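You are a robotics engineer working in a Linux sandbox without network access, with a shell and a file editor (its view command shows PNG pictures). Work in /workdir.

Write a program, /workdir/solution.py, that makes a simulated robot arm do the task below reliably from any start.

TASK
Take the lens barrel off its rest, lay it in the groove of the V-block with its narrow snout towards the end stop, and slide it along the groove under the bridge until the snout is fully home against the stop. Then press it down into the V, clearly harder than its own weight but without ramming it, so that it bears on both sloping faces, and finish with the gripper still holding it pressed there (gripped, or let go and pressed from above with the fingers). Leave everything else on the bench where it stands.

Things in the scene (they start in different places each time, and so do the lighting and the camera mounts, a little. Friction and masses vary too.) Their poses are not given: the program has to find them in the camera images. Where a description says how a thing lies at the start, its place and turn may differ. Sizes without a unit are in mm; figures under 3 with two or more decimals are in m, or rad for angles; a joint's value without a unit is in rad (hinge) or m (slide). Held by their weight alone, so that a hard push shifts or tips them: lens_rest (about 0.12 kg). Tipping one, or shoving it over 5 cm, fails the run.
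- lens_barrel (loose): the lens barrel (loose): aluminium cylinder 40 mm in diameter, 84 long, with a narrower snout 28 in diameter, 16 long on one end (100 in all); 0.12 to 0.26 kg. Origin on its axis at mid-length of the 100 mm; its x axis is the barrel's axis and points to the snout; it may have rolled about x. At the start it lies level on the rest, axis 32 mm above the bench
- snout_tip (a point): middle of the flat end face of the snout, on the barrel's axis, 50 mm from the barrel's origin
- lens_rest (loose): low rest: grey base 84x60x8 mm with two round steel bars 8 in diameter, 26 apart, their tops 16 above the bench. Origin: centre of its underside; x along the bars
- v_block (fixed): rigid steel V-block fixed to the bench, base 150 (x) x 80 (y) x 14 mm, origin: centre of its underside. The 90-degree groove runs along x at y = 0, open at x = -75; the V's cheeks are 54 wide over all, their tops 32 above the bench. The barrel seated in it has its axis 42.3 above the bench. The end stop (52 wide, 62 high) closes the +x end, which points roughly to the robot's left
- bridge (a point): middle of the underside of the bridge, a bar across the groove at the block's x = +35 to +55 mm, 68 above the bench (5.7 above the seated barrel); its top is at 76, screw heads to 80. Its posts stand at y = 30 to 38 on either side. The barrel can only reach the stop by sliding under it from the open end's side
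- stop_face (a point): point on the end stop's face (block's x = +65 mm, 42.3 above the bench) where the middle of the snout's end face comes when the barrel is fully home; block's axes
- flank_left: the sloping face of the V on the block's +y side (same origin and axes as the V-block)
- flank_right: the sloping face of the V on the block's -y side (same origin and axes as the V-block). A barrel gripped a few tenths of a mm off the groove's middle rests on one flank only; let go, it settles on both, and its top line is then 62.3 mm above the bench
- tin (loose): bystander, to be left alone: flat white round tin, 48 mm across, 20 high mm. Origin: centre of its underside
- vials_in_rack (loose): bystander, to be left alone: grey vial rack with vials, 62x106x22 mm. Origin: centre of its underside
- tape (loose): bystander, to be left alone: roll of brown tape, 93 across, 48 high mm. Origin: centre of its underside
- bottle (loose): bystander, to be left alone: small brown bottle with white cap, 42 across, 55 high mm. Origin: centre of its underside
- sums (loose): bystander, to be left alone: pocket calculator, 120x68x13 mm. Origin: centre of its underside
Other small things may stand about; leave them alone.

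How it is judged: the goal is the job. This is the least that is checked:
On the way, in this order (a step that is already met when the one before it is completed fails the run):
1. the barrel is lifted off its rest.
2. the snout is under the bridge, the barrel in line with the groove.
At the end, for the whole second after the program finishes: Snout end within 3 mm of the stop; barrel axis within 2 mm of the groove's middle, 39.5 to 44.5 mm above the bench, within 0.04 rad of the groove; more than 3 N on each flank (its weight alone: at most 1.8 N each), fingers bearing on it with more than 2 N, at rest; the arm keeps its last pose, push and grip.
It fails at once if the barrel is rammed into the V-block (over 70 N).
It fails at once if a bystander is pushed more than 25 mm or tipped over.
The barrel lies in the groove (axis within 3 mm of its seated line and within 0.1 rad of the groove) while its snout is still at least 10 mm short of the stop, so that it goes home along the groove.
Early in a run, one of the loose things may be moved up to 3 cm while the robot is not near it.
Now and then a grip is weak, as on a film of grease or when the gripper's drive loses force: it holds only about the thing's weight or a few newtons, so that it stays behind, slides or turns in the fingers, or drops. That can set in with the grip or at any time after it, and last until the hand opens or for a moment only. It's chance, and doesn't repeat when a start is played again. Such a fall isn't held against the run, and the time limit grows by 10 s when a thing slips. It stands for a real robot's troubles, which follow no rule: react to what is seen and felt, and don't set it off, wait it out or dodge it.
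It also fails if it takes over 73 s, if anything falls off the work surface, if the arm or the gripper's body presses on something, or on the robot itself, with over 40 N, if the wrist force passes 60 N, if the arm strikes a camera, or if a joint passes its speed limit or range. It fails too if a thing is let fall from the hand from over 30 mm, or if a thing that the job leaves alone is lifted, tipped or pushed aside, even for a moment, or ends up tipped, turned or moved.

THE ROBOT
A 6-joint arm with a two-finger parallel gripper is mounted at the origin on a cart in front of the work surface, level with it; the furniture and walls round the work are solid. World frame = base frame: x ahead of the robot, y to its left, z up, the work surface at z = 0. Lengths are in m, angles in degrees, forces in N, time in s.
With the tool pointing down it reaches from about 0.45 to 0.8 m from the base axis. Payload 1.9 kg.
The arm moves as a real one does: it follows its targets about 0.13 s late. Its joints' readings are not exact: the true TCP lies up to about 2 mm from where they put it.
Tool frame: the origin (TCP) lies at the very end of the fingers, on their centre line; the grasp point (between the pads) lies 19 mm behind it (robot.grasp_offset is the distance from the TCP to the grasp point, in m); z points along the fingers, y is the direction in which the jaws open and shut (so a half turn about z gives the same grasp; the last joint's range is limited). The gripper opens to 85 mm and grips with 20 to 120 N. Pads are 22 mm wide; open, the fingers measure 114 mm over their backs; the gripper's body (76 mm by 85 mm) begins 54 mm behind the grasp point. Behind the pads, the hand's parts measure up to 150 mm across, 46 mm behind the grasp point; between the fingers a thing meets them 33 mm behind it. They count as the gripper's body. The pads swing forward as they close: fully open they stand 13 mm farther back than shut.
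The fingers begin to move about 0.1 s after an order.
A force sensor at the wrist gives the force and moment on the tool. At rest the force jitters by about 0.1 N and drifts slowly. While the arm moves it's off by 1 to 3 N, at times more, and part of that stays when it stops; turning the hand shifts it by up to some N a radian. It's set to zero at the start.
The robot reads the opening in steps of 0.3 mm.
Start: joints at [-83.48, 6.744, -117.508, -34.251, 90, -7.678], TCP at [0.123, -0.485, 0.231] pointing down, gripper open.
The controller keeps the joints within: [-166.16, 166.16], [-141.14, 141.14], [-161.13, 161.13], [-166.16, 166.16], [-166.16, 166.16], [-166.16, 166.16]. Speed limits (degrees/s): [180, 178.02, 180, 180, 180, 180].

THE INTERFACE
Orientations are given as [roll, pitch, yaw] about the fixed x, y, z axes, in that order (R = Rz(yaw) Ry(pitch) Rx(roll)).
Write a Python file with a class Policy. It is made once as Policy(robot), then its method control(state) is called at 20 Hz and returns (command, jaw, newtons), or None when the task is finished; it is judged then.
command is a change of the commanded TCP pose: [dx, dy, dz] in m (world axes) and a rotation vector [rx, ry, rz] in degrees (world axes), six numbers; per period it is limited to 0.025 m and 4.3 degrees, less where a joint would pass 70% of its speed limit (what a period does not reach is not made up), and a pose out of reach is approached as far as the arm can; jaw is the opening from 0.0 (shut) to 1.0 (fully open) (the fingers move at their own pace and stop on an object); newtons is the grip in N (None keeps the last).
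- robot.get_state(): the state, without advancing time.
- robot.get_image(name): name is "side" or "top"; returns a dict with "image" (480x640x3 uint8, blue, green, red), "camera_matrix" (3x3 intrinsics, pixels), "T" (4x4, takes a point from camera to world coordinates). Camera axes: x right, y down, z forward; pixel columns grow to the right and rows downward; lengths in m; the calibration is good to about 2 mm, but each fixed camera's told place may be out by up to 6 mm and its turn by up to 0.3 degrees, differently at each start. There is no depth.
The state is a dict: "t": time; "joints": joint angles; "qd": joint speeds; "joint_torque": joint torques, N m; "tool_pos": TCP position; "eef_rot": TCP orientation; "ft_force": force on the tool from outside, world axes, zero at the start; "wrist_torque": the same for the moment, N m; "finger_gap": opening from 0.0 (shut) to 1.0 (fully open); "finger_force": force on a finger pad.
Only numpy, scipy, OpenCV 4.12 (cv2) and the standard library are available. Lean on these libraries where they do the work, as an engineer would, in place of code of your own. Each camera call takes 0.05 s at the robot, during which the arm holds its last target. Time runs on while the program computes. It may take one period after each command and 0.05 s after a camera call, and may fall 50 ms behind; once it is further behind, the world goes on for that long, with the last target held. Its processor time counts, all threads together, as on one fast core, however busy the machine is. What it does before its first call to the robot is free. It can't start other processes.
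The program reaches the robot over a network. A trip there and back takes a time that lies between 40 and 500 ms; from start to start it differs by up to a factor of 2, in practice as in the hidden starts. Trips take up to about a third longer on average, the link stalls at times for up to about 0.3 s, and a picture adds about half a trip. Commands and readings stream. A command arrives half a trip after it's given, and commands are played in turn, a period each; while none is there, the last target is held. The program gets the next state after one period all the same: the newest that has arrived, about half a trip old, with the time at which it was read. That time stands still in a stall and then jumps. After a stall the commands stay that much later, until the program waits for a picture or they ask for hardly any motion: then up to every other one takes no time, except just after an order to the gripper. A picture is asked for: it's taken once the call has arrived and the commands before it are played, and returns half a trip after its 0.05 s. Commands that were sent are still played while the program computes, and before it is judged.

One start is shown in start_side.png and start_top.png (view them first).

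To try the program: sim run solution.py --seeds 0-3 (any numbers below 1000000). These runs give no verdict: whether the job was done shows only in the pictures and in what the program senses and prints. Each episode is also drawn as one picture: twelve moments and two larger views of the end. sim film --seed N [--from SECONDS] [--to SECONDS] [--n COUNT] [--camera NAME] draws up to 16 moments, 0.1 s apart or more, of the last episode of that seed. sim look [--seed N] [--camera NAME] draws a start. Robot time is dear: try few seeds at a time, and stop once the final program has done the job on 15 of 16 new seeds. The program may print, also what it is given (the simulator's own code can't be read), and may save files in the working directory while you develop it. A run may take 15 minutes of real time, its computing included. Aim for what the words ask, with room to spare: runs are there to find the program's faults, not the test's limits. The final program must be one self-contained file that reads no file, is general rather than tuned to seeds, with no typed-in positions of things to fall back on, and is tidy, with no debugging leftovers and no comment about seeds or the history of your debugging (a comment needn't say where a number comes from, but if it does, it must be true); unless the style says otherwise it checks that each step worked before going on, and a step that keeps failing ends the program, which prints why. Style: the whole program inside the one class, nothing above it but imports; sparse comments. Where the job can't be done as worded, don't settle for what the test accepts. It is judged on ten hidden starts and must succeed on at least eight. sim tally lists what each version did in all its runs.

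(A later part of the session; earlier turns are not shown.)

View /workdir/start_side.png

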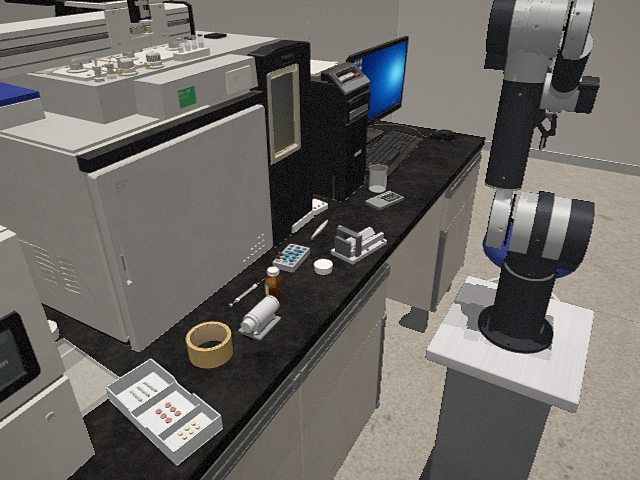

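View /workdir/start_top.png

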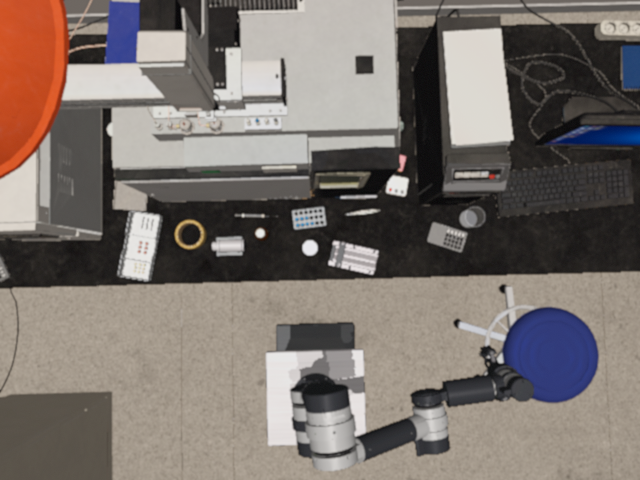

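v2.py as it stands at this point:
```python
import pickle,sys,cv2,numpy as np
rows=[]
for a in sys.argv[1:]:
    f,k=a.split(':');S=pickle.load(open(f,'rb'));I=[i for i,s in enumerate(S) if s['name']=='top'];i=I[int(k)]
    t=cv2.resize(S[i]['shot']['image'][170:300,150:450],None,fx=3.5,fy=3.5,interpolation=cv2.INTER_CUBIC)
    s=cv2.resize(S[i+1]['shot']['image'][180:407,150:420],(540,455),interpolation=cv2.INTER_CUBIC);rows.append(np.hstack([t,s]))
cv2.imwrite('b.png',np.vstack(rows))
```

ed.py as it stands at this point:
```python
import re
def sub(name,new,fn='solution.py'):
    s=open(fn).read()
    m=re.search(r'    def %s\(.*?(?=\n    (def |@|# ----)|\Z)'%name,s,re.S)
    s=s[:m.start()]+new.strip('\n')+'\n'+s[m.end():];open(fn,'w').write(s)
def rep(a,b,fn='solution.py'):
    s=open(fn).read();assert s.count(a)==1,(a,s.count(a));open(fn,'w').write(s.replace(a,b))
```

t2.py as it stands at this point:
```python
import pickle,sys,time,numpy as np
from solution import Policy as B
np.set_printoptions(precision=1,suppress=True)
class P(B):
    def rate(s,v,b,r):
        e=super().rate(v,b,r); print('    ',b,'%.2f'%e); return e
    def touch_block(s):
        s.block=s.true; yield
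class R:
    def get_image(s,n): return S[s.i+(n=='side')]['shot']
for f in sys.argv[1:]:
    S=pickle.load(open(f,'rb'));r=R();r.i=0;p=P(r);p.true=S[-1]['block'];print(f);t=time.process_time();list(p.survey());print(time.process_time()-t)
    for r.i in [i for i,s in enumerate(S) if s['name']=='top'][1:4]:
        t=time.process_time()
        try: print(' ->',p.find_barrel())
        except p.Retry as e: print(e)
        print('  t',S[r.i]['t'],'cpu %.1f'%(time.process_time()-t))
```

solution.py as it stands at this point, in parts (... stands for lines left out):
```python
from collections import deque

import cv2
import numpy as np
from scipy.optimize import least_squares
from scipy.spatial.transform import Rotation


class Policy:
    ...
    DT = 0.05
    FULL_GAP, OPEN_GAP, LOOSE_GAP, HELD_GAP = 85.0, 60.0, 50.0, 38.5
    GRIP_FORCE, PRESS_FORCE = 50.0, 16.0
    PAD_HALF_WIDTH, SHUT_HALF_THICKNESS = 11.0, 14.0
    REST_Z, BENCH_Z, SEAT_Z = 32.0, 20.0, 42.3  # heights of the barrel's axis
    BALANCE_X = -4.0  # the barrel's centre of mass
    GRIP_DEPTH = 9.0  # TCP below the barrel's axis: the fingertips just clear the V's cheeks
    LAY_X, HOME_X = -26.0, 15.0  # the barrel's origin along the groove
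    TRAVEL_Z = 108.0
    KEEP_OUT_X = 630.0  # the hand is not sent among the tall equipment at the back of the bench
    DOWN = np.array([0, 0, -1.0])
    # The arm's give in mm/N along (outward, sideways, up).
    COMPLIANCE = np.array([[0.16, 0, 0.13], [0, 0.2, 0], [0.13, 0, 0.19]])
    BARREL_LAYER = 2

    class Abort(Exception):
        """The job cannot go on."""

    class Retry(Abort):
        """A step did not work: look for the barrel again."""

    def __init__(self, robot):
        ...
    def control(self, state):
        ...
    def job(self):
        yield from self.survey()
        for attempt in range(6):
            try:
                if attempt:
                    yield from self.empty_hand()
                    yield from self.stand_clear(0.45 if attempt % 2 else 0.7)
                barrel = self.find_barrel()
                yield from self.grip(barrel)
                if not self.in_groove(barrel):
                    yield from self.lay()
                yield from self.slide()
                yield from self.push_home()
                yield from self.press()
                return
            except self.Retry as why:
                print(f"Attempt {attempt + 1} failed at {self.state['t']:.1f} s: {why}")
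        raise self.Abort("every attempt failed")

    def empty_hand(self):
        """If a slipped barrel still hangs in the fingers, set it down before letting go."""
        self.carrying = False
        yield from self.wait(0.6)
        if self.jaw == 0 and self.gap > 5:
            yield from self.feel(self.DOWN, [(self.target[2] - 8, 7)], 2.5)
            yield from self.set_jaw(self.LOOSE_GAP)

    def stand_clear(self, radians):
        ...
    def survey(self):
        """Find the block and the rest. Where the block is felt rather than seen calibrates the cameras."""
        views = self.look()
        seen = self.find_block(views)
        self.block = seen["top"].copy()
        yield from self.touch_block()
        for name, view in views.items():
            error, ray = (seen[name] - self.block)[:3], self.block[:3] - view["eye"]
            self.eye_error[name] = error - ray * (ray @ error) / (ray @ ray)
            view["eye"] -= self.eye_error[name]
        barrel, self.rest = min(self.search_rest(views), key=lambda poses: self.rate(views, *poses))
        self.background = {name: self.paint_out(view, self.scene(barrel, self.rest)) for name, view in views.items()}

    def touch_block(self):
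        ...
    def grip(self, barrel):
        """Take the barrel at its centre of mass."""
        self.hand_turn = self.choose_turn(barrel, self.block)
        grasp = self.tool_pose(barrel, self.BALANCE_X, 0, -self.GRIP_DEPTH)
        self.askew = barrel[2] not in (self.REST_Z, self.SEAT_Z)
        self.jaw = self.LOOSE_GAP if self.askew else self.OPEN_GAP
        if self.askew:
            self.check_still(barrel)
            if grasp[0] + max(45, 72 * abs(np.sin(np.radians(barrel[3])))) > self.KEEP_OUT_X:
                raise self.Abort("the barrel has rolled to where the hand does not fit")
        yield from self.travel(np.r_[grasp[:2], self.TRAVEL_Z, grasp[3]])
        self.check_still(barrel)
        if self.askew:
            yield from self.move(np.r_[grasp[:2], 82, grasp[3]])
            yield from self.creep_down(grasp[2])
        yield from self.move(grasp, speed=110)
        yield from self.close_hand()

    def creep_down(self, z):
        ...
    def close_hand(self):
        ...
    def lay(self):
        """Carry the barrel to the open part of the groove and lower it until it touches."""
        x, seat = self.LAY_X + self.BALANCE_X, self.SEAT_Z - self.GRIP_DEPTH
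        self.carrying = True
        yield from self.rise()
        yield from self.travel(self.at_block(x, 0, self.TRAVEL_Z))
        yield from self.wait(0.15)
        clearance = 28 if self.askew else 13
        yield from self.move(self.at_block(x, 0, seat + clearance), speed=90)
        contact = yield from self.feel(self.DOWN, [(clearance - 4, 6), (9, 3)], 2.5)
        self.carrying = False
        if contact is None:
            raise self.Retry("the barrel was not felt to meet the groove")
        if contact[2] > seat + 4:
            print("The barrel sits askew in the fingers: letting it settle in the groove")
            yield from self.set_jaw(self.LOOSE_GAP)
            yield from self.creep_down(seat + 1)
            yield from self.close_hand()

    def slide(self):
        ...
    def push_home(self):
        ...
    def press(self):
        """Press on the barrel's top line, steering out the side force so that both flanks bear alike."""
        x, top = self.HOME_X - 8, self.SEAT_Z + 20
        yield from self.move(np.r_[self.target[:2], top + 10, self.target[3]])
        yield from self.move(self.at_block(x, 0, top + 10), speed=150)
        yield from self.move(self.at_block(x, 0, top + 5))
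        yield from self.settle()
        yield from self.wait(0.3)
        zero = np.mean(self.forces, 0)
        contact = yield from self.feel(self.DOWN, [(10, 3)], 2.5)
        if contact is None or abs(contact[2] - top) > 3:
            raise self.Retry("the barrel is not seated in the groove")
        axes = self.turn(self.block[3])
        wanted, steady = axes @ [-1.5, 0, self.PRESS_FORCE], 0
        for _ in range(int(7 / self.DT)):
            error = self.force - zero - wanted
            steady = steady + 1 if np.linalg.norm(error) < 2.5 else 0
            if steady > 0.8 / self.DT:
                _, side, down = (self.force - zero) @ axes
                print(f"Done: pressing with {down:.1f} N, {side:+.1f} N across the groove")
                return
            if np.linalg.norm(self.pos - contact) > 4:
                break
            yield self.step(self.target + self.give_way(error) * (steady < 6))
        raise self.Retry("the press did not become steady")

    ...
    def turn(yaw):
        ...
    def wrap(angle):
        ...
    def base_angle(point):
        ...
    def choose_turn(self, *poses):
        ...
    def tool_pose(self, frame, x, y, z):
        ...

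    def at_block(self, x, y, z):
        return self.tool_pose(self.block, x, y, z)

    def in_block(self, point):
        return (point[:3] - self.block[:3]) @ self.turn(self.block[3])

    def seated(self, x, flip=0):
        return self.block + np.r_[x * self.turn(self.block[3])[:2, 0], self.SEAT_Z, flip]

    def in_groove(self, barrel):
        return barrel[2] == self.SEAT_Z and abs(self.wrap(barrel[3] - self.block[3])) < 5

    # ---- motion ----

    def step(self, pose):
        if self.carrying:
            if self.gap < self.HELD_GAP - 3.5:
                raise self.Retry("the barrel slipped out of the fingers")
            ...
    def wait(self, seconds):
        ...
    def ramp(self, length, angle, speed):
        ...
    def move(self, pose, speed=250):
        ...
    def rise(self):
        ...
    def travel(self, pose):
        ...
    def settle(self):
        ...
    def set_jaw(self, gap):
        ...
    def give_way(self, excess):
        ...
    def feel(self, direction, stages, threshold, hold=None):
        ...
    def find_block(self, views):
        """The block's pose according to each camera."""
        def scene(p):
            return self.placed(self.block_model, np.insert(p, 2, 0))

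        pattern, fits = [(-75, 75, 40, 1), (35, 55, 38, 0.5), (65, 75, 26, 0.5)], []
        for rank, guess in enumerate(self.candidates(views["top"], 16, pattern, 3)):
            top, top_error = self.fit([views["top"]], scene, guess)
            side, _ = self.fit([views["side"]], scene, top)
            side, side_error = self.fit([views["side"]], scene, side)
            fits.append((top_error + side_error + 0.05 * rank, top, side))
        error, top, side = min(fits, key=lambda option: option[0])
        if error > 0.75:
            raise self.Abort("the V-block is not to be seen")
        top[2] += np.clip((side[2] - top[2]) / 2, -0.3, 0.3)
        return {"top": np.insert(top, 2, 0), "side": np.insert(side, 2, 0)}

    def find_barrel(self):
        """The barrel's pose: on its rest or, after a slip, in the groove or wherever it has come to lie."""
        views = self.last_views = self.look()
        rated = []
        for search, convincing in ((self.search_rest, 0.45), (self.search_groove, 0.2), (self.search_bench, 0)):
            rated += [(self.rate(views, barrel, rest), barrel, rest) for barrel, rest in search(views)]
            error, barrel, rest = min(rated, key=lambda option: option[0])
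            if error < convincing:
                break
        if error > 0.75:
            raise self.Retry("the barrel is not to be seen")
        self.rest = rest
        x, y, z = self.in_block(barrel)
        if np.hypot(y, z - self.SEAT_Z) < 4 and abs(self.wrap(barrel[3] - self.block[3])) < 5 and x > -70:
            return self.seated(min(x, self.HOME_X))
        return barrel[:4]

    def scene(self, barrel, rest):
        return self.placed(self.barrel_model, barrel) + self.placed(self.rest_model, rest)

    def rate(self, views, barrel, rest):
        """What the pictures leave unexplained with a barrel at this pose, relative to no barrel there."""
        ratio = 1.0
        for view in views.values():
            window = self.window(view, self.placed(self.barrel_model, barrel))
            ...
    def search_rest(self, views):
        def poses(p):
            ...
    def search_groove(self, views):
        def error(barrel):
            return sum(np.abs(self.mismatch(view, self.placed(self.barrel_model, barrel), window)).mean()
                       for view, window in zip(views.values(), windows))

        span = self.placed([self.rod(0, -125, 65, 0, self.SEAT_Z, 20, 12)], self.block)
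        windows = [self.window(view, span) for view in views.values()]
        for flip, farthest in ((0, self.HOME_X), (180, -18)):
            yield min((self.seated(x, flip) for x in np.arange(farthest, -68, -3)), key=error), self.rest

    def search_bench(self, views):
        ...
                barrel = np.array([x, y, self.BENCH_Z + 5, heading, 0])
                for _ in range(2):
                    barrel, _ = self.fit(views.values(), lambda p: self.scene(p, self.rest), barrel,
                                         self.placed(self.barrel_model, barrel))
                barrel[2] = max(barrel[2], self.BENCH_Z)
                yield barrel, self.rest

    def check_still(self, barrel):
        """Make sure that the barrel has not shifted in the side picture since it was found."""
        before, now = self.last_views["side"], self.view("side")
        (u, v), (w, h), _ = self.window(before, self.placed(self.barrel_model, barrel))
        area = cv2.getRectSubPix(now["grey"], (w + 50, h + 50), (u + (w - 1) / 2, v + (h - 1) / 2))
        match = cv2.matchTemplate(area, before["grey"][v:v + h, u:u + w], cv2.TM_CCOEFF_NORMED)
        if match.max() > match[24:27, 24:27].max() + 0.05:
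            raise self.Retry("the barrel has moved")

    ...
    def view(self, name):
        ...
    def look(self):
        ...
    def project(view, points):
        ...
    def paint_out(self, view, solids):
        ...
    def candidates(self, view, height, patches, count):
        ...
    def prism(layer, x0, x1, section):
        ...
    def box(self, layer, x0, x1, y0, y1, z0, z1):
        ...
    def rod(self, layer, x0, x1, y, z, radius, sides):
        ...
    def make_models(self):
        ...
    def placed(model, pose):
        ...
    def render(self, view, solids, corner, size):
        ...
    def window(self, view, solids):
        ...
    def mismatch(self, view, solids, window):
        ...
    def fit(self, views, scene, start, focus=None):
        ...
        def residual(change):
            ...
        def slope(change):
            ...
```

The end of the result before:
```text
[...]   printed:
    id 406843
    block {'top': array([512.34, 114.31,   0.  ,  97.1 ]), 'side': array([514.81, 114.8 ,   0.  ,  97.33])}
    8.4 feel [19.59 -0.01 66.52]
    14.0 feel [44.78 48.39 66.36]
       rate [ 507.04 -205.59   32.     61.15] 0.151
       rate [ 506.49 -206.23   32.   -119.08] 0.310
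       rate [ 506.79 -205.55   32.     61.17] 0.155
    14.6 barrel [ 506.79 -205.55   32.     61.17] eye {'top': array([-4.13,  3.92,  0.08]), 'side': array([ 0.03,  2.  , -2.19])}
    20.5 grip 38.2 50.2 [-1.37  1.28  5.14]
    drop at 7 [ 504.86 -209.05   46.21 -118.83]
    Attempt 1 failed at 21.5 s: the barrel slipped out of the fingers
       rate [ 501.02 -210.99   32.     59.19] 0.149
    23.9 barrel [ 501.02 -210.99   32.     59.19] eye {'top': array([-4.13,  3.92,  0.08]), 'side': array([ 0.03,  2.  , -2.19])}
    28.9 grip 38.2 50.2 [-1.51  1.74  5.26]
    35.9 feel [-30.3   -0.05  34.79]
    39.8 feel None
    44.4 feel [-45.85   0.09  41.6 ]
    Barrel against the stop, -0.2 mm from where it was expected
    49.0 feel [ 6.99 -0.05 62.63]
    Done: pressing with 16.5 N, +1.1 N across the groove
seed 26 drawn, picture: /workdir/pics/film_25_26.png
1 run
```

```bash
cd /workdir; cp data/r411113.pkl keep/c_r411113.pkl; cp data/r411223.pkl keep/c_r411223.pkl; python3 v2.py keep/c_r411113.pkl:1 keep/c_r411113.pkl:3 keep/c_r411223.pkl:3
cat > t5.py <<'E'
import pickle,glob,cv2,numpy as np
from solution import Policy as B
class P(B):
    def touch_block(s):
        s.block=s.true; yield
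class R:
    def get_image(s,n): return S[s.i+(n=='side')]['shot']
rows=[]
for f in sorted(glob.glob('data/r*.pkl')):
    S=pickle.load(open(f,'rb'));r=R();r.i=0;p=P(r);p.true=S[-1]['block'];list(p.survey());first=p.view('side');r.i=2;b=p.find_barrel();r.i=3;now=p.view('side');o=[]
    for before in (p.last_views['side'],first):
        (u, v), (w, h), _ = p.window(before, p.placed(p.barrel_model, b))
        for sh in (0,3):
            area = cv2.getRectSubPix(now["grey"], (w + 50, h + 50), (u + sh+(w - 1) / 2, v + (h - 1) / 2))
            m = cv2.matchTemplate(area, before["grey"][v:v + h, u:u + w], cv2.TM_CCOEFF_NORMED);o+=[m.max(),m[24:27,24:27].max()]
    print(f,np.round(o,2));rows.append(np.vstack([cv2.resize(x['grey'][v-10:v+50,u-10:u+50],(120,120)) for x in (first,p.last_views['side'],now)]))
cv2.imwrite('a.png',np.hstack(rows).astype('u1'))
E
OPENBLAS_NUM_THREADS=1 python3 t5.py
```

View /workdir/b.png

View /workdir/a.png

```text
data/r401932.pkl [0.97 0.97 0.97 0.86 0.97 0.97 0.97 0.86]
data/r403202.pkl [0.97 0.97 0.97 0.91 0.97 0.97 0.97 0.91]
data/r404331.pkl [0.97 0.97 0.97 0.93 0.97 0.97 0.97 0.93]
data/r406843.pkl [0.96 0.96 0.96 0.92 0.96 0.96 0.96 0.92]
data/r411113.pkl [0.7  0.6  0.7  0.41 0.96 0.96 0.96 0.88]
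data/r411223.pkl [1.   1.   1.   0.94 1.   1.   1.   0.94]
data/r412111.pkl [0.99 0.99 0.99 0.93 0.99 0.99 0.99 0.93]
data/r413993.pkl [0.94 0.94 0.94 0.91 0.99 0.99 0.99 0.92]
data/r421862.pkl [0.94 0.94 0.94 0.9  0.94 0.94 0.94 0.89]
data/r426913.pkl [0.95 0.95 0.95 0.89 0.98 0.98 0.98 0.93]
data/r427722.pkl [0.97 0.97 0.97 0.92 0.97 0.97 0.97 0.92]
data/r427945.pkl [0.96 0.96 0.96 0.87 0.96 0.96 0.96 0.87]
data/r429042.pkl [0.91 0.91 0.91 0.87 0.91 0.91 0.91 0.86]
data/r429244.pkl [0.9  0.9  0.9  0.82 0.9  0.9  0.9  0.82]
data/r429912.pkl [0.68 0.68 0.68 0.66 0.97 0.97 0.97 0.93]
```

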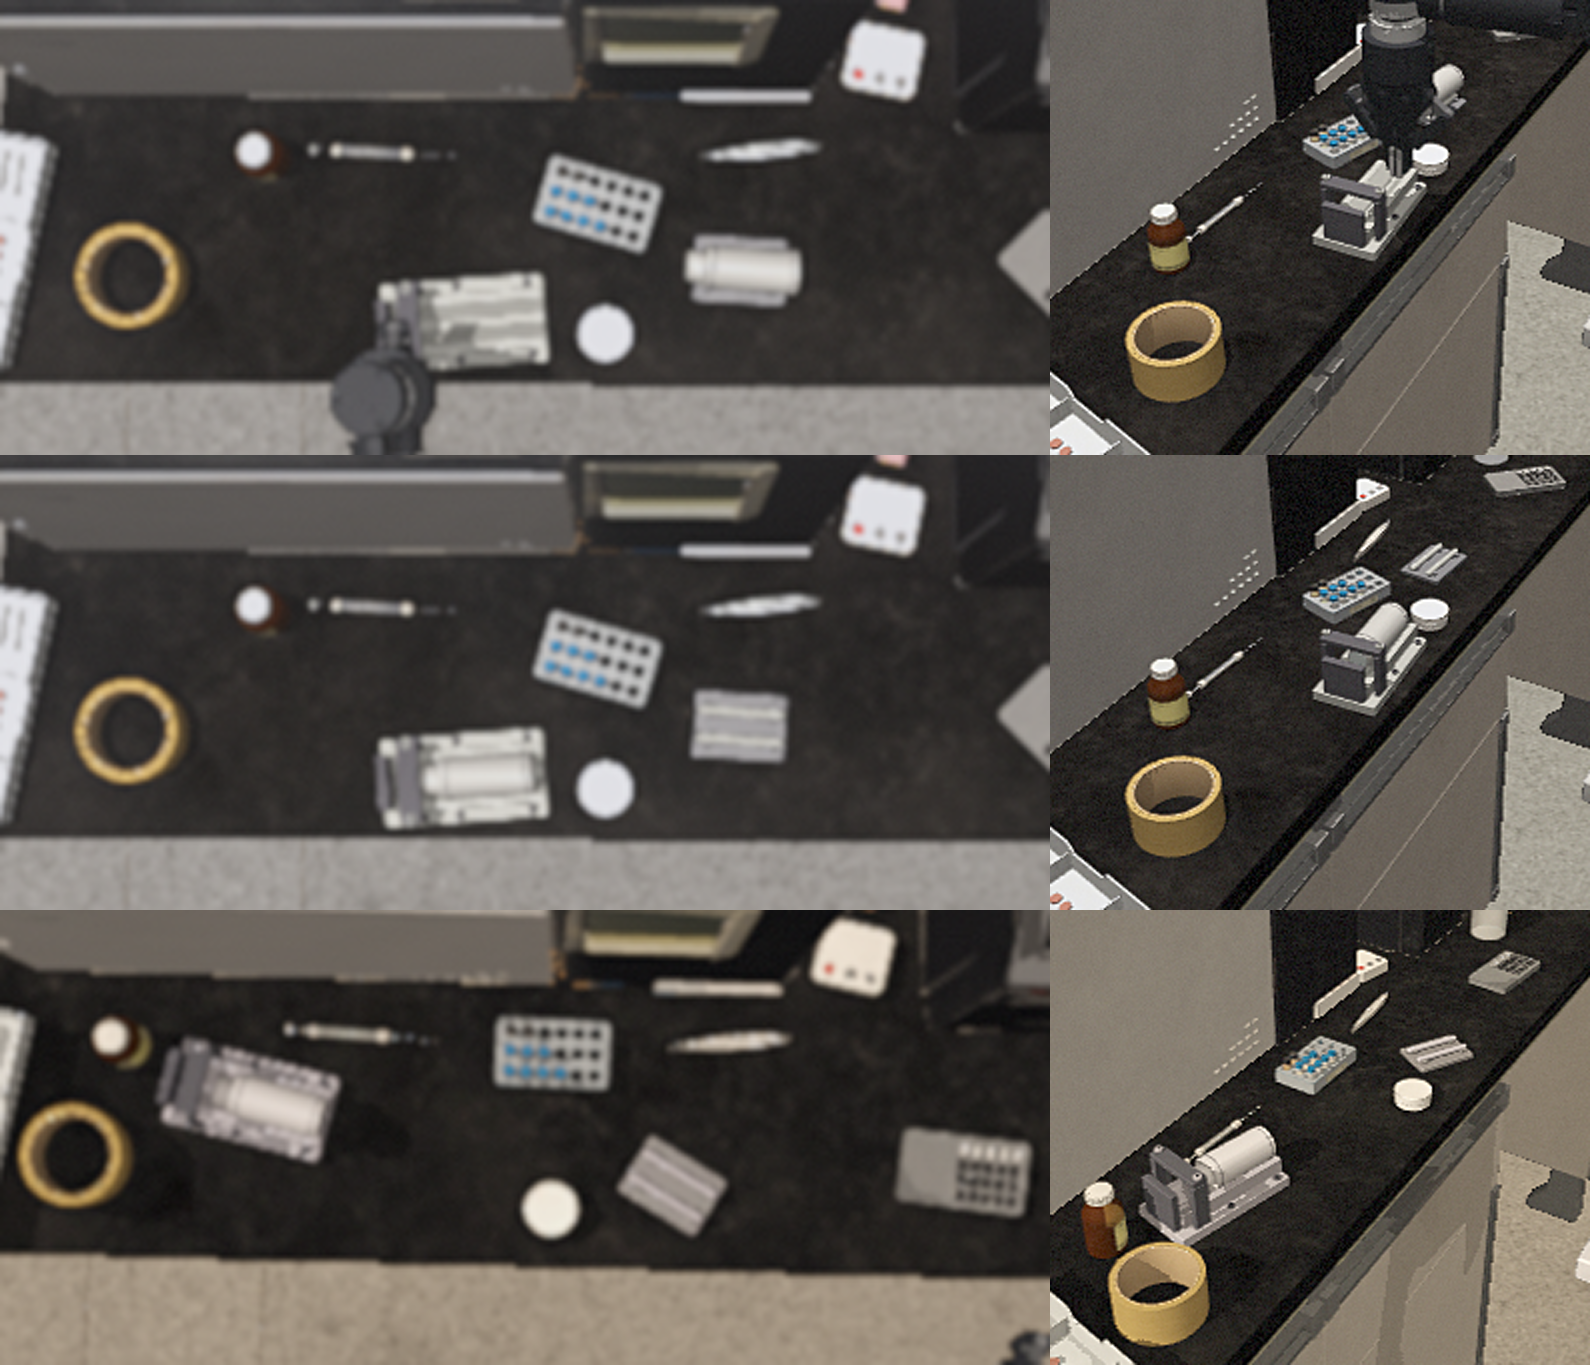

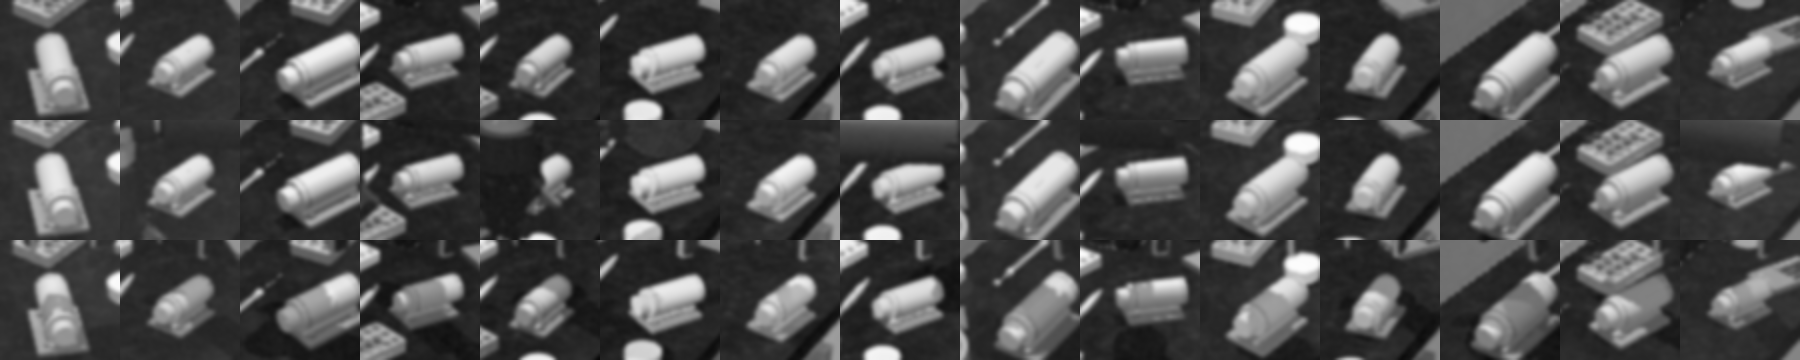

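```bash
cd /workdir; python3 - <<'E'
from ed import *
rep("        yield from self.survey()\n","        barrel = yield from self.survey()\n")
rep("""0.45 if attempt % 2 else 0.7)
                barrel = self.find_barrel()
""","""0.4 if attempt % 2 else 0.6)
                    barrel = self.find_barrel()
                else:
                    self.check_unmoved(barrel)
""")
rep('''"""Find the block and the rest. Where the block is felt rather than seen calibrates the cameras."""
        views = self.look()''','''"""Find the block and return the barrel's pose. The block as felt and as seen calibrates the cameras."""
        views = self.last_views = self.look()''')
rep("""        barrel, self.rest = min(self.search_rest(views), key=lambda poses: self.rate(views, *poses))
        self.background = {name: self.paint_out(view, self.scene(barrel, self.rest)) for name, view in views.items()}
""","""        error, barrel, self.rest = self.best(views, self.search_rest)
        if error > self.WORST_RATING:
            raise self.Abort("the barrel is not to be seen on its rest")
        self.background = {name: self.paint_out(view, self.scene(barrel, self.rest)) for name, view in views.items()}
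        return barrel
""")
rep("    BARREL_LAYER = 2\n","    BARREL_LAYER = 2\n    WORST_RATING = 0.75\n")
rep("KEEP_OUT_X = 630.0","KEEP_OUT_X = 635.0")
sub('find_barrel','''
    def find_barrel(self):
        """The barrel's pose: on its rest or, after a slip, in the groove or wherever it has come to lie."""
        views = self.last_views = self.look()
        error, barrel, rest = on_rest = self.best(views, self.search_rest)
        if error > 0.42:
            seated = self.best(views, self.search_groove)
            error, barrel, rest = min(on_rest, seated, self.best(views, self.search_bench), key=itemgetter(0))
            x, y, z = self.in_block(barrel)
            skew = abs(self.wrap(2 * (barrel[3] - self.block[3]))) / 2
            if np.hypot(y, z - self.SEAT_Z) < 6 and skew < 8 and -68 < x < 25:
                barrel = seated[1]  # the bridge may hide the snout: it still points the way it was carried
        if error > self.WORST_RATING:
            raise self.Retry("the barrel is not to be seen")
        self.rest = rest
        return barrel[:4]

    def best(self, views, search):
        return min(((self.rate(views, *poses), *poses) for poses in search(views)), key=itemgetter(0))
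''')
rep("from collections import deque\n","from collections import deque\nfrom operator import itemgetter\n")
rep("min(fits, key=lambda option: option[0])","min(fits, key=itemgetter(0))")
rep("""        for flip, farthest in ((0, self.HOME_X), (180, -18)):
            yield min((self.seated(x, flip) for x in np.arange(farthest, -68, -3)), key=error), self.rest""",
"""        along = self.turn(self.block[3])[:2, 0]
        places = [self.block + np.r_[x * along, self.SEAT_Z, 0] for x in np.arange(self.HOME_X, -68, -3)]
        yield min(places, key=error), self.rest""")
rep("""    def seated(self, x, flip=0):
        return self.block + np.r_[x * self.turn(self.block[3])[:2, 0], self.SEAT_Z, flip]

    def in_groove(self, barrel):
        return barrel[2] == self.SEAT_Z and abs(self.wrap(barrel[3] - self.block[3])) < 5

""","")
rep("if not self.in_groove(barrel):","if barrel[2] != self.SEAT_Z:")
rep("    def check_still(",'''    def check_unmoved(self, barrel):
        """Compare from above only: the arm may be standing in the side camera's way."""
        found = self.search_rest({"top": self.view("top")})
        if not any(np.linalg.norm((now - barrel)[:2]) < 2.5 and abs(self.wrap(now[3] - barrel[3])) < 3
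                   for now, _ in found):
            raise self.Retry("the barrel has been moved")

    def check_still(''')
rep("""            yield from self.move(np.r_[grasp[:2], 82, grasp[3]])
""","""            near_bridge = np.linalg.norm(self.in_block(grasp)[:2] - [50, 0]) < 95
            yield from self.move(np.r_[grasp[:2], 82 if near_bridge else barrel[2] + 30, grasp[3]], speed=110)
""")
rep("""            yield from self.set_jaw(self.LOOSE_GAP)
            yield from self.creep_down""","""            yield from self.set_jaw(self.LOOSE_GAP)
            yield from self.wait(0.3)
            yield from self.creep_down""")
rep("[(10, 3)], 2.5)","[(2, 6), (8, 3)], 2.5)")
E
sed -i 's/\[1:4\]/[2:4]/' t2.py; OPENBLAS_NUM_THREADS=1 python3 t2.py keep/c_* | grep -e '->' -e keep -e Err
cat >> hook.py <<'E'
    def survey(s):
        b=yield from super().survey(); print('barrel',b); return b
E
cat solution.py hook.py > dev.py; t(){ (cat solution.py hook.py drop.py; echo "K=$2") > dev2.py; sim run dev2.py --seeds $1; }; (t 38 48; t 23 40) | grep -v rate; cat solution.py | sed -n 1,400p
```

```text
keep/c_r411113.pkl
 -> [ 487.2 -152.4   32.    86.4]
 -> [438.4  89.5  42.3  94.4]
keep/c_r411223.pkl
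 -> [507.8 189.   35.3  73.5]
 -> [526.3 258.4  42.3  76.9]
seed 38: ran (48.65 s, 4.16 s of it while the program computed)
  peaks (forces smoothed over 0.04 s; joint_speed as a share of its limit): {'wrist_N': 28.32, 'joint_speed': 0.29}
  printed:
    id 411113
    block {'top': array([443.97, 107.55,   0.  ,  94.39]), 'side': array([436.79, 101.44,   0.  ,  94.19])}
    8.6 feel [21.45 -0.02 66.52]
    12.7 feel [44.8  58.87 66.34]
    barrel [ 487.19 -152.54   32.     86.43]
    18.8 grip 38.2 49.8 [-1.22  0.53  3.42]
    drop at 48 [439.61  74.57 105.21 -85.61]
    Attempt 1 failed at 21.8 s: the barrel slipped out of the fingers
    25.1 barrel [438.46  89.52  42.3   94.39] eye {'top': array([6.65, 3.04, 0.35]), 'side': array([-1.31, -1.78,  1.11])}
    32.6 grip 38.2 51.2 [-4.99 -2.11  6.3 ]
    35.2 feel None
    39.7 feel [-45.9    0.02  41.68]
    Barrel against the stop, -0.1 mm from where it was expected
    43.8 feel [ 6.97 -0.04 62.58]
    Done: pressing with 15.4 N, +0.3 N across the groove
seed 38 drawn, picture: /workdir/pics/film_26_38.png
1 run
seed 23: ran (67.22 s, 3.67 s of it while the program computed)
  peaks (forces smoothed over 0.04 s; joint_speed as a share of its limit): {'wrist_N': 28.42, 'joint_speed': 0.34}
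  printed:
    id 411223
    block {'top': array([535.88, 277.78,   0.  ,  76.86]), 'side': array([531.67, 283.34,   0.  ,  76.84])}
    10.2 feel [26.98 -0.1  66.49]
    14.9 feel [44.87 56.8  66.36]
    barrel [ 460.19 -120.11   32.     60.17]
    21.7 grip 38.2 49.6 [-0.67  1.03  4.76]
    drop at 40 [ 504.42  136.46  108.   -108.29]
    Attempt 1 failed at 24.3 s: the barrel slipped out of the fingers
    27.9 barrel [507.86 189.12  35.42  73.72] eye {'top': array([ 4.02, -3.93, -0.38]), 'side': array([ 0.31,  0.98, -0.64])}
    39.0 feel None
    40.4 grip 37.9 52.7 [ 1.25 -2.09  0.25]
    45.9 feel [-30.09  -0.17  49.29]
    The barrel sits askew in the fingers: letting it settle in the groove
    48.4 feel None
    49.5 grip 38.2 50.6 [-9.65 -0.01 10.35]
    53.4 feel None
    57.9 feel [-45.96  -0.12  41.51]
    Barrel against the stop, -0.0 mm from where it was expected
    62.3 feel [ 7.33 -0.46 62.67]
    Done: pressing with 15.4 N, +1.0 N across the groove
seed 23 drawn, picture: /workdir/pics/film_27_23.png
1 run
from collections import deque
from operator import itemgetter

import cv2
import numpy as np
from scipy.optimize import least_squares
from scipy.spatial.transform import Rotation


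class Policy:
    """Lays the lens barrel in the V-block, pushes it home and presses it down with the shut fingers.

    Units are mm, degrees, N and s. A pose is (x, y, z, yaw); the tool always points down.
    The steps are generators that yield one command per period.
    """

    DT = 0.05
    FULL_GAP, OPEN_GAP, LOOSE_GAP, HELD_GAP = 85.0, 60.0, 50.0, 38.5
    GRIP_FORCE, PRESS_FORCE = 50.0, 16.0
    PAD_HALF_WIDTH, SHUT_HALF_THICKNESS = 11.0, 14.0
    REST_Z, BENCH_Z, SEAT_Z = 32.0, 20.0, 42.3  # heights of the barrel's axis
    BALANCE_X = -4.0  # the barrel's centre of mass
    GRIP_DEPTH = 9.0  # TCP below the barrel's axis: the fingertips just clear the V's cheeks
    LAY_X, HOME_X = -26.0, 15.0  # the barrel's origin along the groove
    TRAVEL_Z = 108.0
    KEEP_OUT_X = 635.0  # the hand is not sent among the tall equipment at the back of the bench
    DOWN = np.array([0, 0, -1.0])
    # The arm's give in mm/N along (outward, sideways, up).
    COMPLIANCE = np.array([[0.16, 0, 0.13], [0, 0.2, 0], [0.13, 0, 0.19]])
    BARREL_LAYER = 2
    WORST_RATING = 0.75

    class Abort(Exception):
        """The job cannot go on."""

    class Retry(Abort):
        """A step did not work: look for the barrel again."""

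    def __init__(self, robot):
        cv2.setNumThreads(1)
        self.robot = robot
        self.make_models()
        self.jaw = self.FULL_GAP
        self.carrying = self.askew = False
        self.state = self.target = self.block = self.rest = None
        self.background = {}
        self.eye_error = {"top": np.zeros(3), "side": np.zeros(3)}
        self.forces = deque(maxlen=4)
        self.steps = self.job()

    def control(self, state):
        self.fresh = self.state is None or state["t"] > self.state["t"]
        self.state = state
        self.pos = 1000 * np.asarray(state["tool_pos"])
        self.force = np.asarray(state["ft_force"])
        self.gap = self.FULL_GAP * state["finger_gap"]
        self.forces.append(self.force)
        if self.target is None:
            self.target = np.r_[self.pos, state["eef_rot"][2]]
        try:
            return next(self.steps), self.jaw / self.FULL_GAP, self.GRIP_FORCE
        except StopIteration:
            return None
        except self.Abort as why:
            print(f"Stopped: {why}")
            return None

    # ---- the job ----

    def job(self):
        barrel = yield from self.survey()
        for attempt in range(6):
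            try:
                if attempt:
                    yield from self.empty_hand()
                    yield from self.stand_clear(0.4 if attempt % 2 else 0.6)
                    barrel = self.find_barrel()
                else:
                    self.check_unmoved(barrel)
                yield from self.grip(barrel)
                if barrel[2] != self.SEAT_Z:
                    yield from self.lay()
                yield from self.slide()
                yield from self.push_home()
                yield from self.press()
                return
            except self.Retry as why:
                print(f"Attempt {attempt + 1} failed at {self.state['t']:.1f} s: {why}")
        raise self.Abort("every attempt failed")

    def empty_hand(self):
        """If a slipped barrel still hangs in the fingers, set it down before letting go."""
        self.carrying = False
        yield from self.wait(0.6)
        if self.jaw == 0 and self.gap > 5:
            yield from self.feel(self.DOWN, [(self.target[2] - 8, 7)], 2.5)
            yield from self.set_jaw(self.LOOSE_GAP)

    def stand_clear(self, radians):
        """Rise and swing to the right of the work, where the arm hides it from neither camera."""
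        yield from self.rise()
        bearing = min(np.arctan2(p[1], p[0]) for p in (self.block, self.rest)) - radians
        point = np.array([480 * np.cos(bearing), 480 * np.sin(bearing), 170])
        base = self.base_angle(point)
        yield from self.travel(np.r_[point, np.clip(self.target[3], base - 140, base + 140)])
        yield from self.settle()

    def survey(self):
        """Find the block and return the barrel's pose. The block as felt and as seen calibrates the cameras."""
        views = self.last_views = self.look()
        seen = self.find_block(views)
        self.block = seen["top"].copy()
        yield from self.touch_block()
        for name, view in views.items():
            error, ray = (seen[name] - self.block)[:3], self.block[:3] - view["eye"]
            self.eye_error[name] = error - ray * (ray @ error) / (ray @ ray)
            view["eye"] -= self.eye_error[name]
        error, barrel, self.rest = self.best(views, self.search_rest)
        if error > self.WORST_RATING:
            raise self.Abort("the barrel is not to be seen on its rest")
        self.background = {name: self.paint_out(view, self.scene(barrel, self.rest)) for name, view in views.items()}
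        return barrel

    def touch_block(self):
        """Correct the block's place by touching the bridge's face and its near end with the shut fingers."""
        self.hand_turn = self.choose_turn(self.block)
        self.jaw = 0.0
        face, end, margin, z = 35 - self.PAD_HALF_WIDTH, 38 + self.SHUT_HALF_THICKNESS, 19, 66
        yield from self.travel(self.at_block(face - margin, 0, 150))
        for axis, sign, path in ((0, 1, [(face - margin, 0)]),
                                 (1, -1, [(face - 10, 0), (face - 10, end + margin), (45, end + margin)])):
            along = sign * self.turn(self.block[3])[:, axis]
            for x, y in path:
                yield from self.move(self.at_block(x, y, z))
            expected = self.target[:3] + margin * along
            contact = yield from self.feel(along, [(2 * margin + 4, 6.5)], 3)
            if contact is None:
                raise self.Abort("the bridge is not where the cameras see it")
            self.block[:3] += along * (along @ (contact - expected))
        yield from self.move(self.at_block(45, end + 7, z + 2))
        yield from self.rise()

    def grip(self, barrel):
        """Take the barrel at its centre of mass."""
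        self.hand_turn = self.choose_turn(barrel, self.block)
        grasp = self.tool_pose(barrel, self.BALANCE_X, 0, -self.GRIP_DEPTH)
        self.askew = barrel[2] not in (self.REST_Z, self.SEAT_Z)
        self.jaw = self.LOOSE_GAP if self.askew else self.OPEN_GAP
        if self.askew:
            self.check_still(barrel)
            if grasp[0] + max(45, 72 * abs(np.sin(np.radians(barrel[3])))) > self.KEEP_OUT_X:
                raise self.Abort("the barrel has rolled to where the hand does not fit")
        yield from self.travel(np.r_[grasp[:2], self.TRAVEL_Z, grasp[3]])
        self.check_still(barrel)
        if self.askew:
            near_bridge = np.linalg.norm(self.in_block(grasp)[:2] - [50, 0]) < 95
            yield from self.move(np.r_[grasp[:2], 82 if near_bridge else barrel[2] + 30, grasp[3]], speed=110)
            yield from self.creep_down(grasp[2])
        yield from self.move(grasp, speed=110)
        yield from self.close_hand()

    def creep_down(self, z):
        if (yield from self.feel(self.DOWN, [(self.target[2] - z, 9)], 3)) is not None:
            raise self.Retry("something beside the barrel is in the fingers' way")

    def close_hand(self):
        yield from self.settle()
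        self.empty_force, opening = np.mean(self.forces, 0), self.jaw
        for _ in range(3):
            yield from self.set_jaw(0)
            if abs(self.gap - self.HELD_GAP) < 2.5 and self.state["finger_force"] > 0.7 * self.GRIP_FORCE:
                return
            print(f"Poor grip ({self.gap:.1f} mm, {self.state['finger_force']:.1f} N)")
            yield from self.set_jaw(opening)
        raise self.Retry("no firm grip on the barrel")

    def lay(self):
        """Carry the barrel to the open part of the groove and lower it until it touches."""
        x, seat = self.LAY_X + self.BALANCE_X, self.SEAT_Z - self.GRIP_DEPTH
        self.carrying = True
        yield from self.rise()
        yield from self.travel(self.at_block(x, 0, self.TRAVEL_Z))
        yield from self.wait(0.15)
        clearance = 28 if self.askew else 13
        yield from self.move(self.at_block(x, 0, seat + clearance), speed=90)
        contact = yield from self.feel(self.DOWN, [(clearance - 4, 6), (9, 3)], 2.5)
        self.carrying = False
        if contact is None:
            raise self.Retry("the barrel was not felt to meet the groove")
        if contact[2] > seat + 4:
            print("The barrel sits askew in the fingers: letting it settle in the groove")
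            yield from self.set_jaw(self.LOOSE_GAP)
            yield from self.wait(0.3)
            yield from self.creep_down(seat + 1)
            yield from self.close_hand()

    def slide(self):
        """Slide the gripped barrel under the bridge, bearing lightly in the V, and let go just short of the stop."""
        hold = self.empty_force + [0, 0, 3]
        yield from self.wait(0.2)
        for _ in range(round(1.5 / self.DT)):
            if np.linalg.norm(self.force - hold) < 12:
                break
            yield self.step(self.target + self.give_way(self.force - hold))
        distance = self.HOME_X + self.BALANCE_X - 5 - self.in_block(self.target)[0]
        if distance > 3:
            yield from self.feel(self.turn(self.block[3])[:, 0], [(3, 6), (distance - 3, 12)], 9, hold)
        yield from self.set_jaw(self.LOOSE_GAP)

    def push_home(self):
        """Draw the open fingers back past the barrel, shut them, and push its rear face."""
        x = self.in_block(self.target)[0] - self.BALANCE_X - 50 - self.PAD_HALF_WIDTH
        home, z = self.HOME_X - 50 - self.PAD_HALF_WIDTH, 41
        for back in (6, 12, 12, 12):
            x -= back
            yield from self.move(self.at_block(x, 0, z), speed=150)
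            yield from self.settle()
            yield from self.set_jaw(0)
            if self.gap < 3:
                break
            yield from self.set_jaw(self.LOOSE_GAP)
        else:
            raise self.Retry("the fingers cannot shut behind the barrel")
        along = self.turn(self.block[3])[:, 0]
        contact = yield from self.feel(along, [(home - x - 2, 9), (9, 4)], 6)
        yield from self.move(self.target - np.r_[6 * along, 0])
        if contact is None:
            raise self.Retry("nothing was pushed against the stop")
        short = home - self.in_block(contact)[0]
        if abs(short) > 1.5:
            raise self.Retry(f"the barrel stuck {short:.1f} mm short of the stop")
        print(f"Barrel against the stop, {short:+.1f} mm from where it was expected")

    def press(self):
        """Press on the barrel's top line, steering out the side force so that both flanks bear alike."""
        x, top = self.HOME_X - 8, self.SEAT_Z + 20
        yield from self.move(np.r_[self.target[:2], top + 10, self.target[3]])
        yield from self.move(self.at_block(x, 0, top + 10), speed=150)
        yield from self.move(self.at_block(x, 0, top + 5))
        yield from self.settle()
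        yield from self.wait(0.3)
        zero = np.mean(self.forces, 0)
        contact = yield from self.feel(self.DOWN, [(2, 6), (8, 3)], 2.5)
        if contact is None or abs(contact[2] - top) > 3:
            raise self.Retry("the barrel is not seated in the groove")
        axes = self.turn(self.block[3])
        wanted, steady = axes @ [-1.5, 0, self.PRESS_FORCE], 0
        for _ in range(int(7 / self.DT)):
            error = self.force - zero - wanted
            steady = steady + 1 if np.linalg.norm(error) < 2.5 else 0
            if steady > 0.8 / self.DT:
                _, side, down = (self.force - zero) @ axes
                print(f"Done: pressing with {down:.1f} N, {side:+.1f} N across the groove")
                return
            if np.linalg.norm(self.pos - contact) > 4:
                break
            yield self.step(self.target + self.give_way(error) * (steady < 6))
        raise self.Retry("the press did not become steady")

    # ---- poses ----

    @staticmethod
    def turn(yaw):
        return Rotation.from_euler("z", yaw, degrees=True).as_matrix()

    @staticmethod
    def wrap(angle):
        return (angle + 180) % 360 - 180

    @staticmethod
    def base_angle(point):
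        """The first joint's angle with the TCP at the point; the TCP lies 66 mm beside the arm's plane."""
        return np.degrees(np.arctan2(point[1], point[0]) - np.arcsin(66 / np.hypot(*point[:2])))

    def choose_turn(self, *poses):
        """Of the two equivalent hand turns, the first that keeps the last joint in range at all poses."""
        wrist = {t: max(abs(self.wrap(p[3] + t - self.base_angle(p))) for p in poses) for t in (180, 0)}
        return 180 if wrist[180] < 152 else min(wrist, key=wrist.get)

    def tool_pose(self, frame, x, y, z):
        point = frame[:3] + self.turn(frame[3]) @ [x, y, z]
        base = self.base_angle(point)
        return np.r_[point, base + self.wrap(frame[3] + self.hand_turn - base)]

    def at_block(self, x, y, z):
        return self.tool_pose(self.block, x, y, z)

    def in_block(self, point):
        return (point[:3] - self.block[:3]) @ self.turn(self.block[3])

    # ---- motion ----

    def step(self, pose):
        if self.carrying:
            if self.gap < self.HELD_GAP - 3.5:
                raise self.Retry("the barrel slipped out of the fingers")
            self.askew |= self.gap < self.HELD_GAP - 0.8 or self.state["finger_force"] < 0.7 * self.GRIP_FORCE
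        change, self.target = pose - self.target, pose
        return np.r_[change[:3] / 1000, 0, 0, change[3]]

    def wait(self, seconds):
        for _ in range(round(seconds / self.DT)):
            yield self.step(self.target)

    def ramp(self, length, angle, speed):
        seconds = max(np.pi / 2 * length / speed, np.pi / 2 * abs(angle) / 70, np.sqrt(length / 200), 0.2)
        n = int(np.ceil(seconds / self.DT))
        return (1 - np.cos(np.pi * np.arange(1, n + 1) / n)) / 2

    def move(self, pose, speed=250):
        start = self.target
        for s in self.ramp(np.linalg.norm((pose - start)[:3]), pose[3] - start[3], speed):
            yield self.step(start + s * (pose - start))

    def rise(self):
        yield from self.move(np.r_[self.target[:2], max(self.target[2], self.TRAVEL_Z), self.target[3]], speed=140)

    def travel(self, pose):
        """Move in a straight line, bowed outward where that would pass too near the base."""
        start = self.target
        middle = (start + pose) / 2 * [1, 1, 0, 0]
        bow = middle * max(450 / np.linalg.norm(middle) - 1, 0)
        for s in self.ramp(np.linalg.norm((pose - start)[:3]), pose[3] - start[3], 380):
            yield self.step(start + s * (pose - start) + 4 * s * (1 - s) * bow)

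    def settle(self):
        for _ in range(int(3 / self.DT)):
            if np.linalg.norm(self.target[:3] - self.pos) < 2 and np.abs(self.state["qd"]).max() < 0.8:
                return
            yield self.step(self.target)
        raise self.Retry("the arm did not reach its target")

    def set_jaw(self, gap):
        """Order an opening and wait until the fingers have reached it or stopped on something."""
        self.jaw, start, last, since = gap, self.gap, self.gap, self.state["t"]
        for _ in range(int(2.5 / self.DT)):
            yield self.step(self.target)
            if abs(self.gap - last) > 0.5:
                last, since = self.gap, self.state["t"]
            if abs(self.gap - gap) < 2 or (abs(self.gap - start) > 3 and self.state["t"] - since > 0.25):
                return

    def give_way(self, excess):
        """One period's change of the target that works off an excess force."""
        arm = self.turn(self.state["joints"][0])
        return np.r_[self.fresh * 0.06 * arm @ self.COMPLIANCE @ arm.T @ excess, 0]

    def feel(self, direction, stages, threshold, hold=None):
        """Advance through (distance, speed) stages until a force is felt; returns that place, or None.

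        With hold, the force across the path is steered to that reading and only the force along it counts.
        """
        if hold is None:
            yield from self.settle()
        zero = np.mean(self.forces, 0) if hold is None else hold
        along = np.r_[direction, 0]
        across = np.eye(4) - np.outer(along, along)
        for distance, speed in stages:
            while distance > 0:
                lead, force = (self.target[:3] - self.pos) @ direction, self.force - zero
                felt, steer = np.linalg.norm(force), 0
                if hold is not None:
                    felt = max(-force @ direction, felt / 3)
                    steer = across @ self.give_way(across[:3, :3] @ force)
                if felt > threshold:
                    contact = self.pos
                    yield self.step(self.target - (lead - 0.5) * along)
                    return contact
                # Limiting the target's lead over the last reading limits the force when the link is slow.
                advance = self.fresh * speed * self.DT * (1 if lead < 1.5 + 0.3 * speed else 0.15)
                distance -= advance
                yield self.step(self.target + advance * along + steer)
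        return None

    # ---- finding things ----

    def find_block(self, views):
        """The block's pose according to each camera."""
        def scene(p):
            return self.placed(self.block_model, np.insert(p, 2, 0))

        pattern, fits = [(-75, 75, 40, 1), (35, 55, 38, 0.5), (65, 75, 26, 0.5)], []
        for rank, guess in enumerate(self.candidates(views["top"], 16, pattern, 3)):
            top, top_error = self.fit([views["top"]], scene, guess)
            side, _ = self.fit([views["side"]], scene, top)
            side, side_error = self.fit([views["side"]], scene, side)
            fits.append((top_error + side_error + 0.05 * rank, top, side))
        error, top, side = min(fits, key=itemgetter(0))
        if error > 0.75:
            raise self.Abort("the V-block is not to be seen")
        top[2] += np.clip((side[2] - top[2]) / 2, -0.3, 0.3)
        return {"top": np.insert(top, 2, 0), "side": np.insert(side, 2, 0)}

    def find_barrel(self):
        """The barrel's pose: on its rest or, after a slip, in the groove or wherever it has come to lie."""
        views = self.last_views = self.look()
        error, barrel, rest = on_rest = self.best(views, self.search_rest)
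        if error > 0.42:
            seated = self.best(views, self.search_groove)
            error, barrel, rest = min(on_rest, seated, self.best(views, self.search_bench), key=itemgetter(0))
```

```bash
cd /workdir; md5sum solution.py; sim run solution.py --seeds 100-107
```

```text
fe2fd053d9213960c49961c08dc7eefb  solution.py
seed 100: ran (47.83 s, 1.86 s of it while the program computed)
  peaks (forces smoothed over 0.04 s; joint_speed as a share of its limit): {'wrist_N': 31.75, 'joint_speed': 0.61}
  printed:
    Barrel against the stop, -0.1 mm from where it was expected
    Done: pressing with 16.1 N, +0.5 N across the groove
seed 101: ran (44.38 s, 1.92 s of it while the program computed)
  peaks (forces smoothed over 0.04 s; joint_speed as a share of its limit): {'wrist_N': 19.05, 'joint_speed': 0.3}
  printed:
    Barrel against the stop, -0.1 mm from where it was expected
    Done: pressing with 16.5 N, +0.3 N across the groove
seed 102: ran (43.0 s, 1.7 s of it while the program computed)
  peaks (forces smoothed over 0.04 s; joint_speed as a share of its limit): {'wrist_N': 24.53, 'joint_speed': 0.32}
  printed:
    Barrel against the stop, -0.1 mm from where it was expected
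    Done: pressing with 16.8 N, +2.0 N across the groove
seed 103: ran (41.17 s, 1.77 s of it while the program computed)
  peaks (forces smoothed over 0.04 s; joint_speed as a share of its limit): {'wrist_N': 16.96, 'joint_speed': 0.27}
  printed:
    Barrel against the stop, -0.1 mm from where it was expected
    Done: pressing with 16.5 N, +0.2 N across the groove
seed 104: ran (45.48 s, 1.8 s of it while the program computed)
  peaks (forces smoothed over 0.04 s; joint_speed as a share of its limit): {'wrist_N': 20.36, 'joint_speed': 0.36}
  printed:
    Barrel against the stop, -0.1 mm from where it was expected
    Done: pressing with 15.9 N, +1.2 N across the groove
seed 105: ran (40.65 s, 1.62 s of it while the program computed)
  peaks (forces smoothed over 0.04 s; joint_speed as a share of its limit): {'wrist_N': 18.13, 'joint_speed': 0.42}
  printed:
    Barrel against the stop, -0.1 mm from where it was expected
    Done: pressing with 17.0 N, +1.8 N across the groove
seed 106: ran (47.46 s, 1.89 s of it while the program computed)
  peaks (forces smoothed over 0.04 s; joint_speed as a share of its limit): {'wrist_N': 21.57, 'joint_speed': 0.33}
  printed:
    Barrel against the stop, -0.1 mm from where it was expected
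    Done: pressing with 15.8 N, +0.8 N across the groove
seed 107: ran (47.16 s, 1.88 s of it while the program computed)
  peaks (forces smoothed over 0.04 s; joint_speed as a share of its limit): {'wrist_N': 21.17, 'joint_speed': 0.28}
  printed:
    Barrel against the stop, -0.1 mm from where it was expected
    Done: pressing with 15.6 N, +1.6 N across the groove
seed 100 drawn, picture: /workdir/pics/film_35_100.png
seed 101 drawn, picture: /workdir/pics/film_35_101.png
seed 102 drawn, picture: /workdir/pics/film_35_102.png
seed 103 drawn, picture: /workdir/pics/film_35_103.png
seed 104 drawn, picture: /workdir/pics/film_35_104.png
seed 105 drawn, picture: /workdir/pics/film_35_105.png
seed 106 drawn, picture: /workdir/pics/film_35_106.png
seed 107 drawn, picture: /workdir/pics/film_35_107.png
8 run
```

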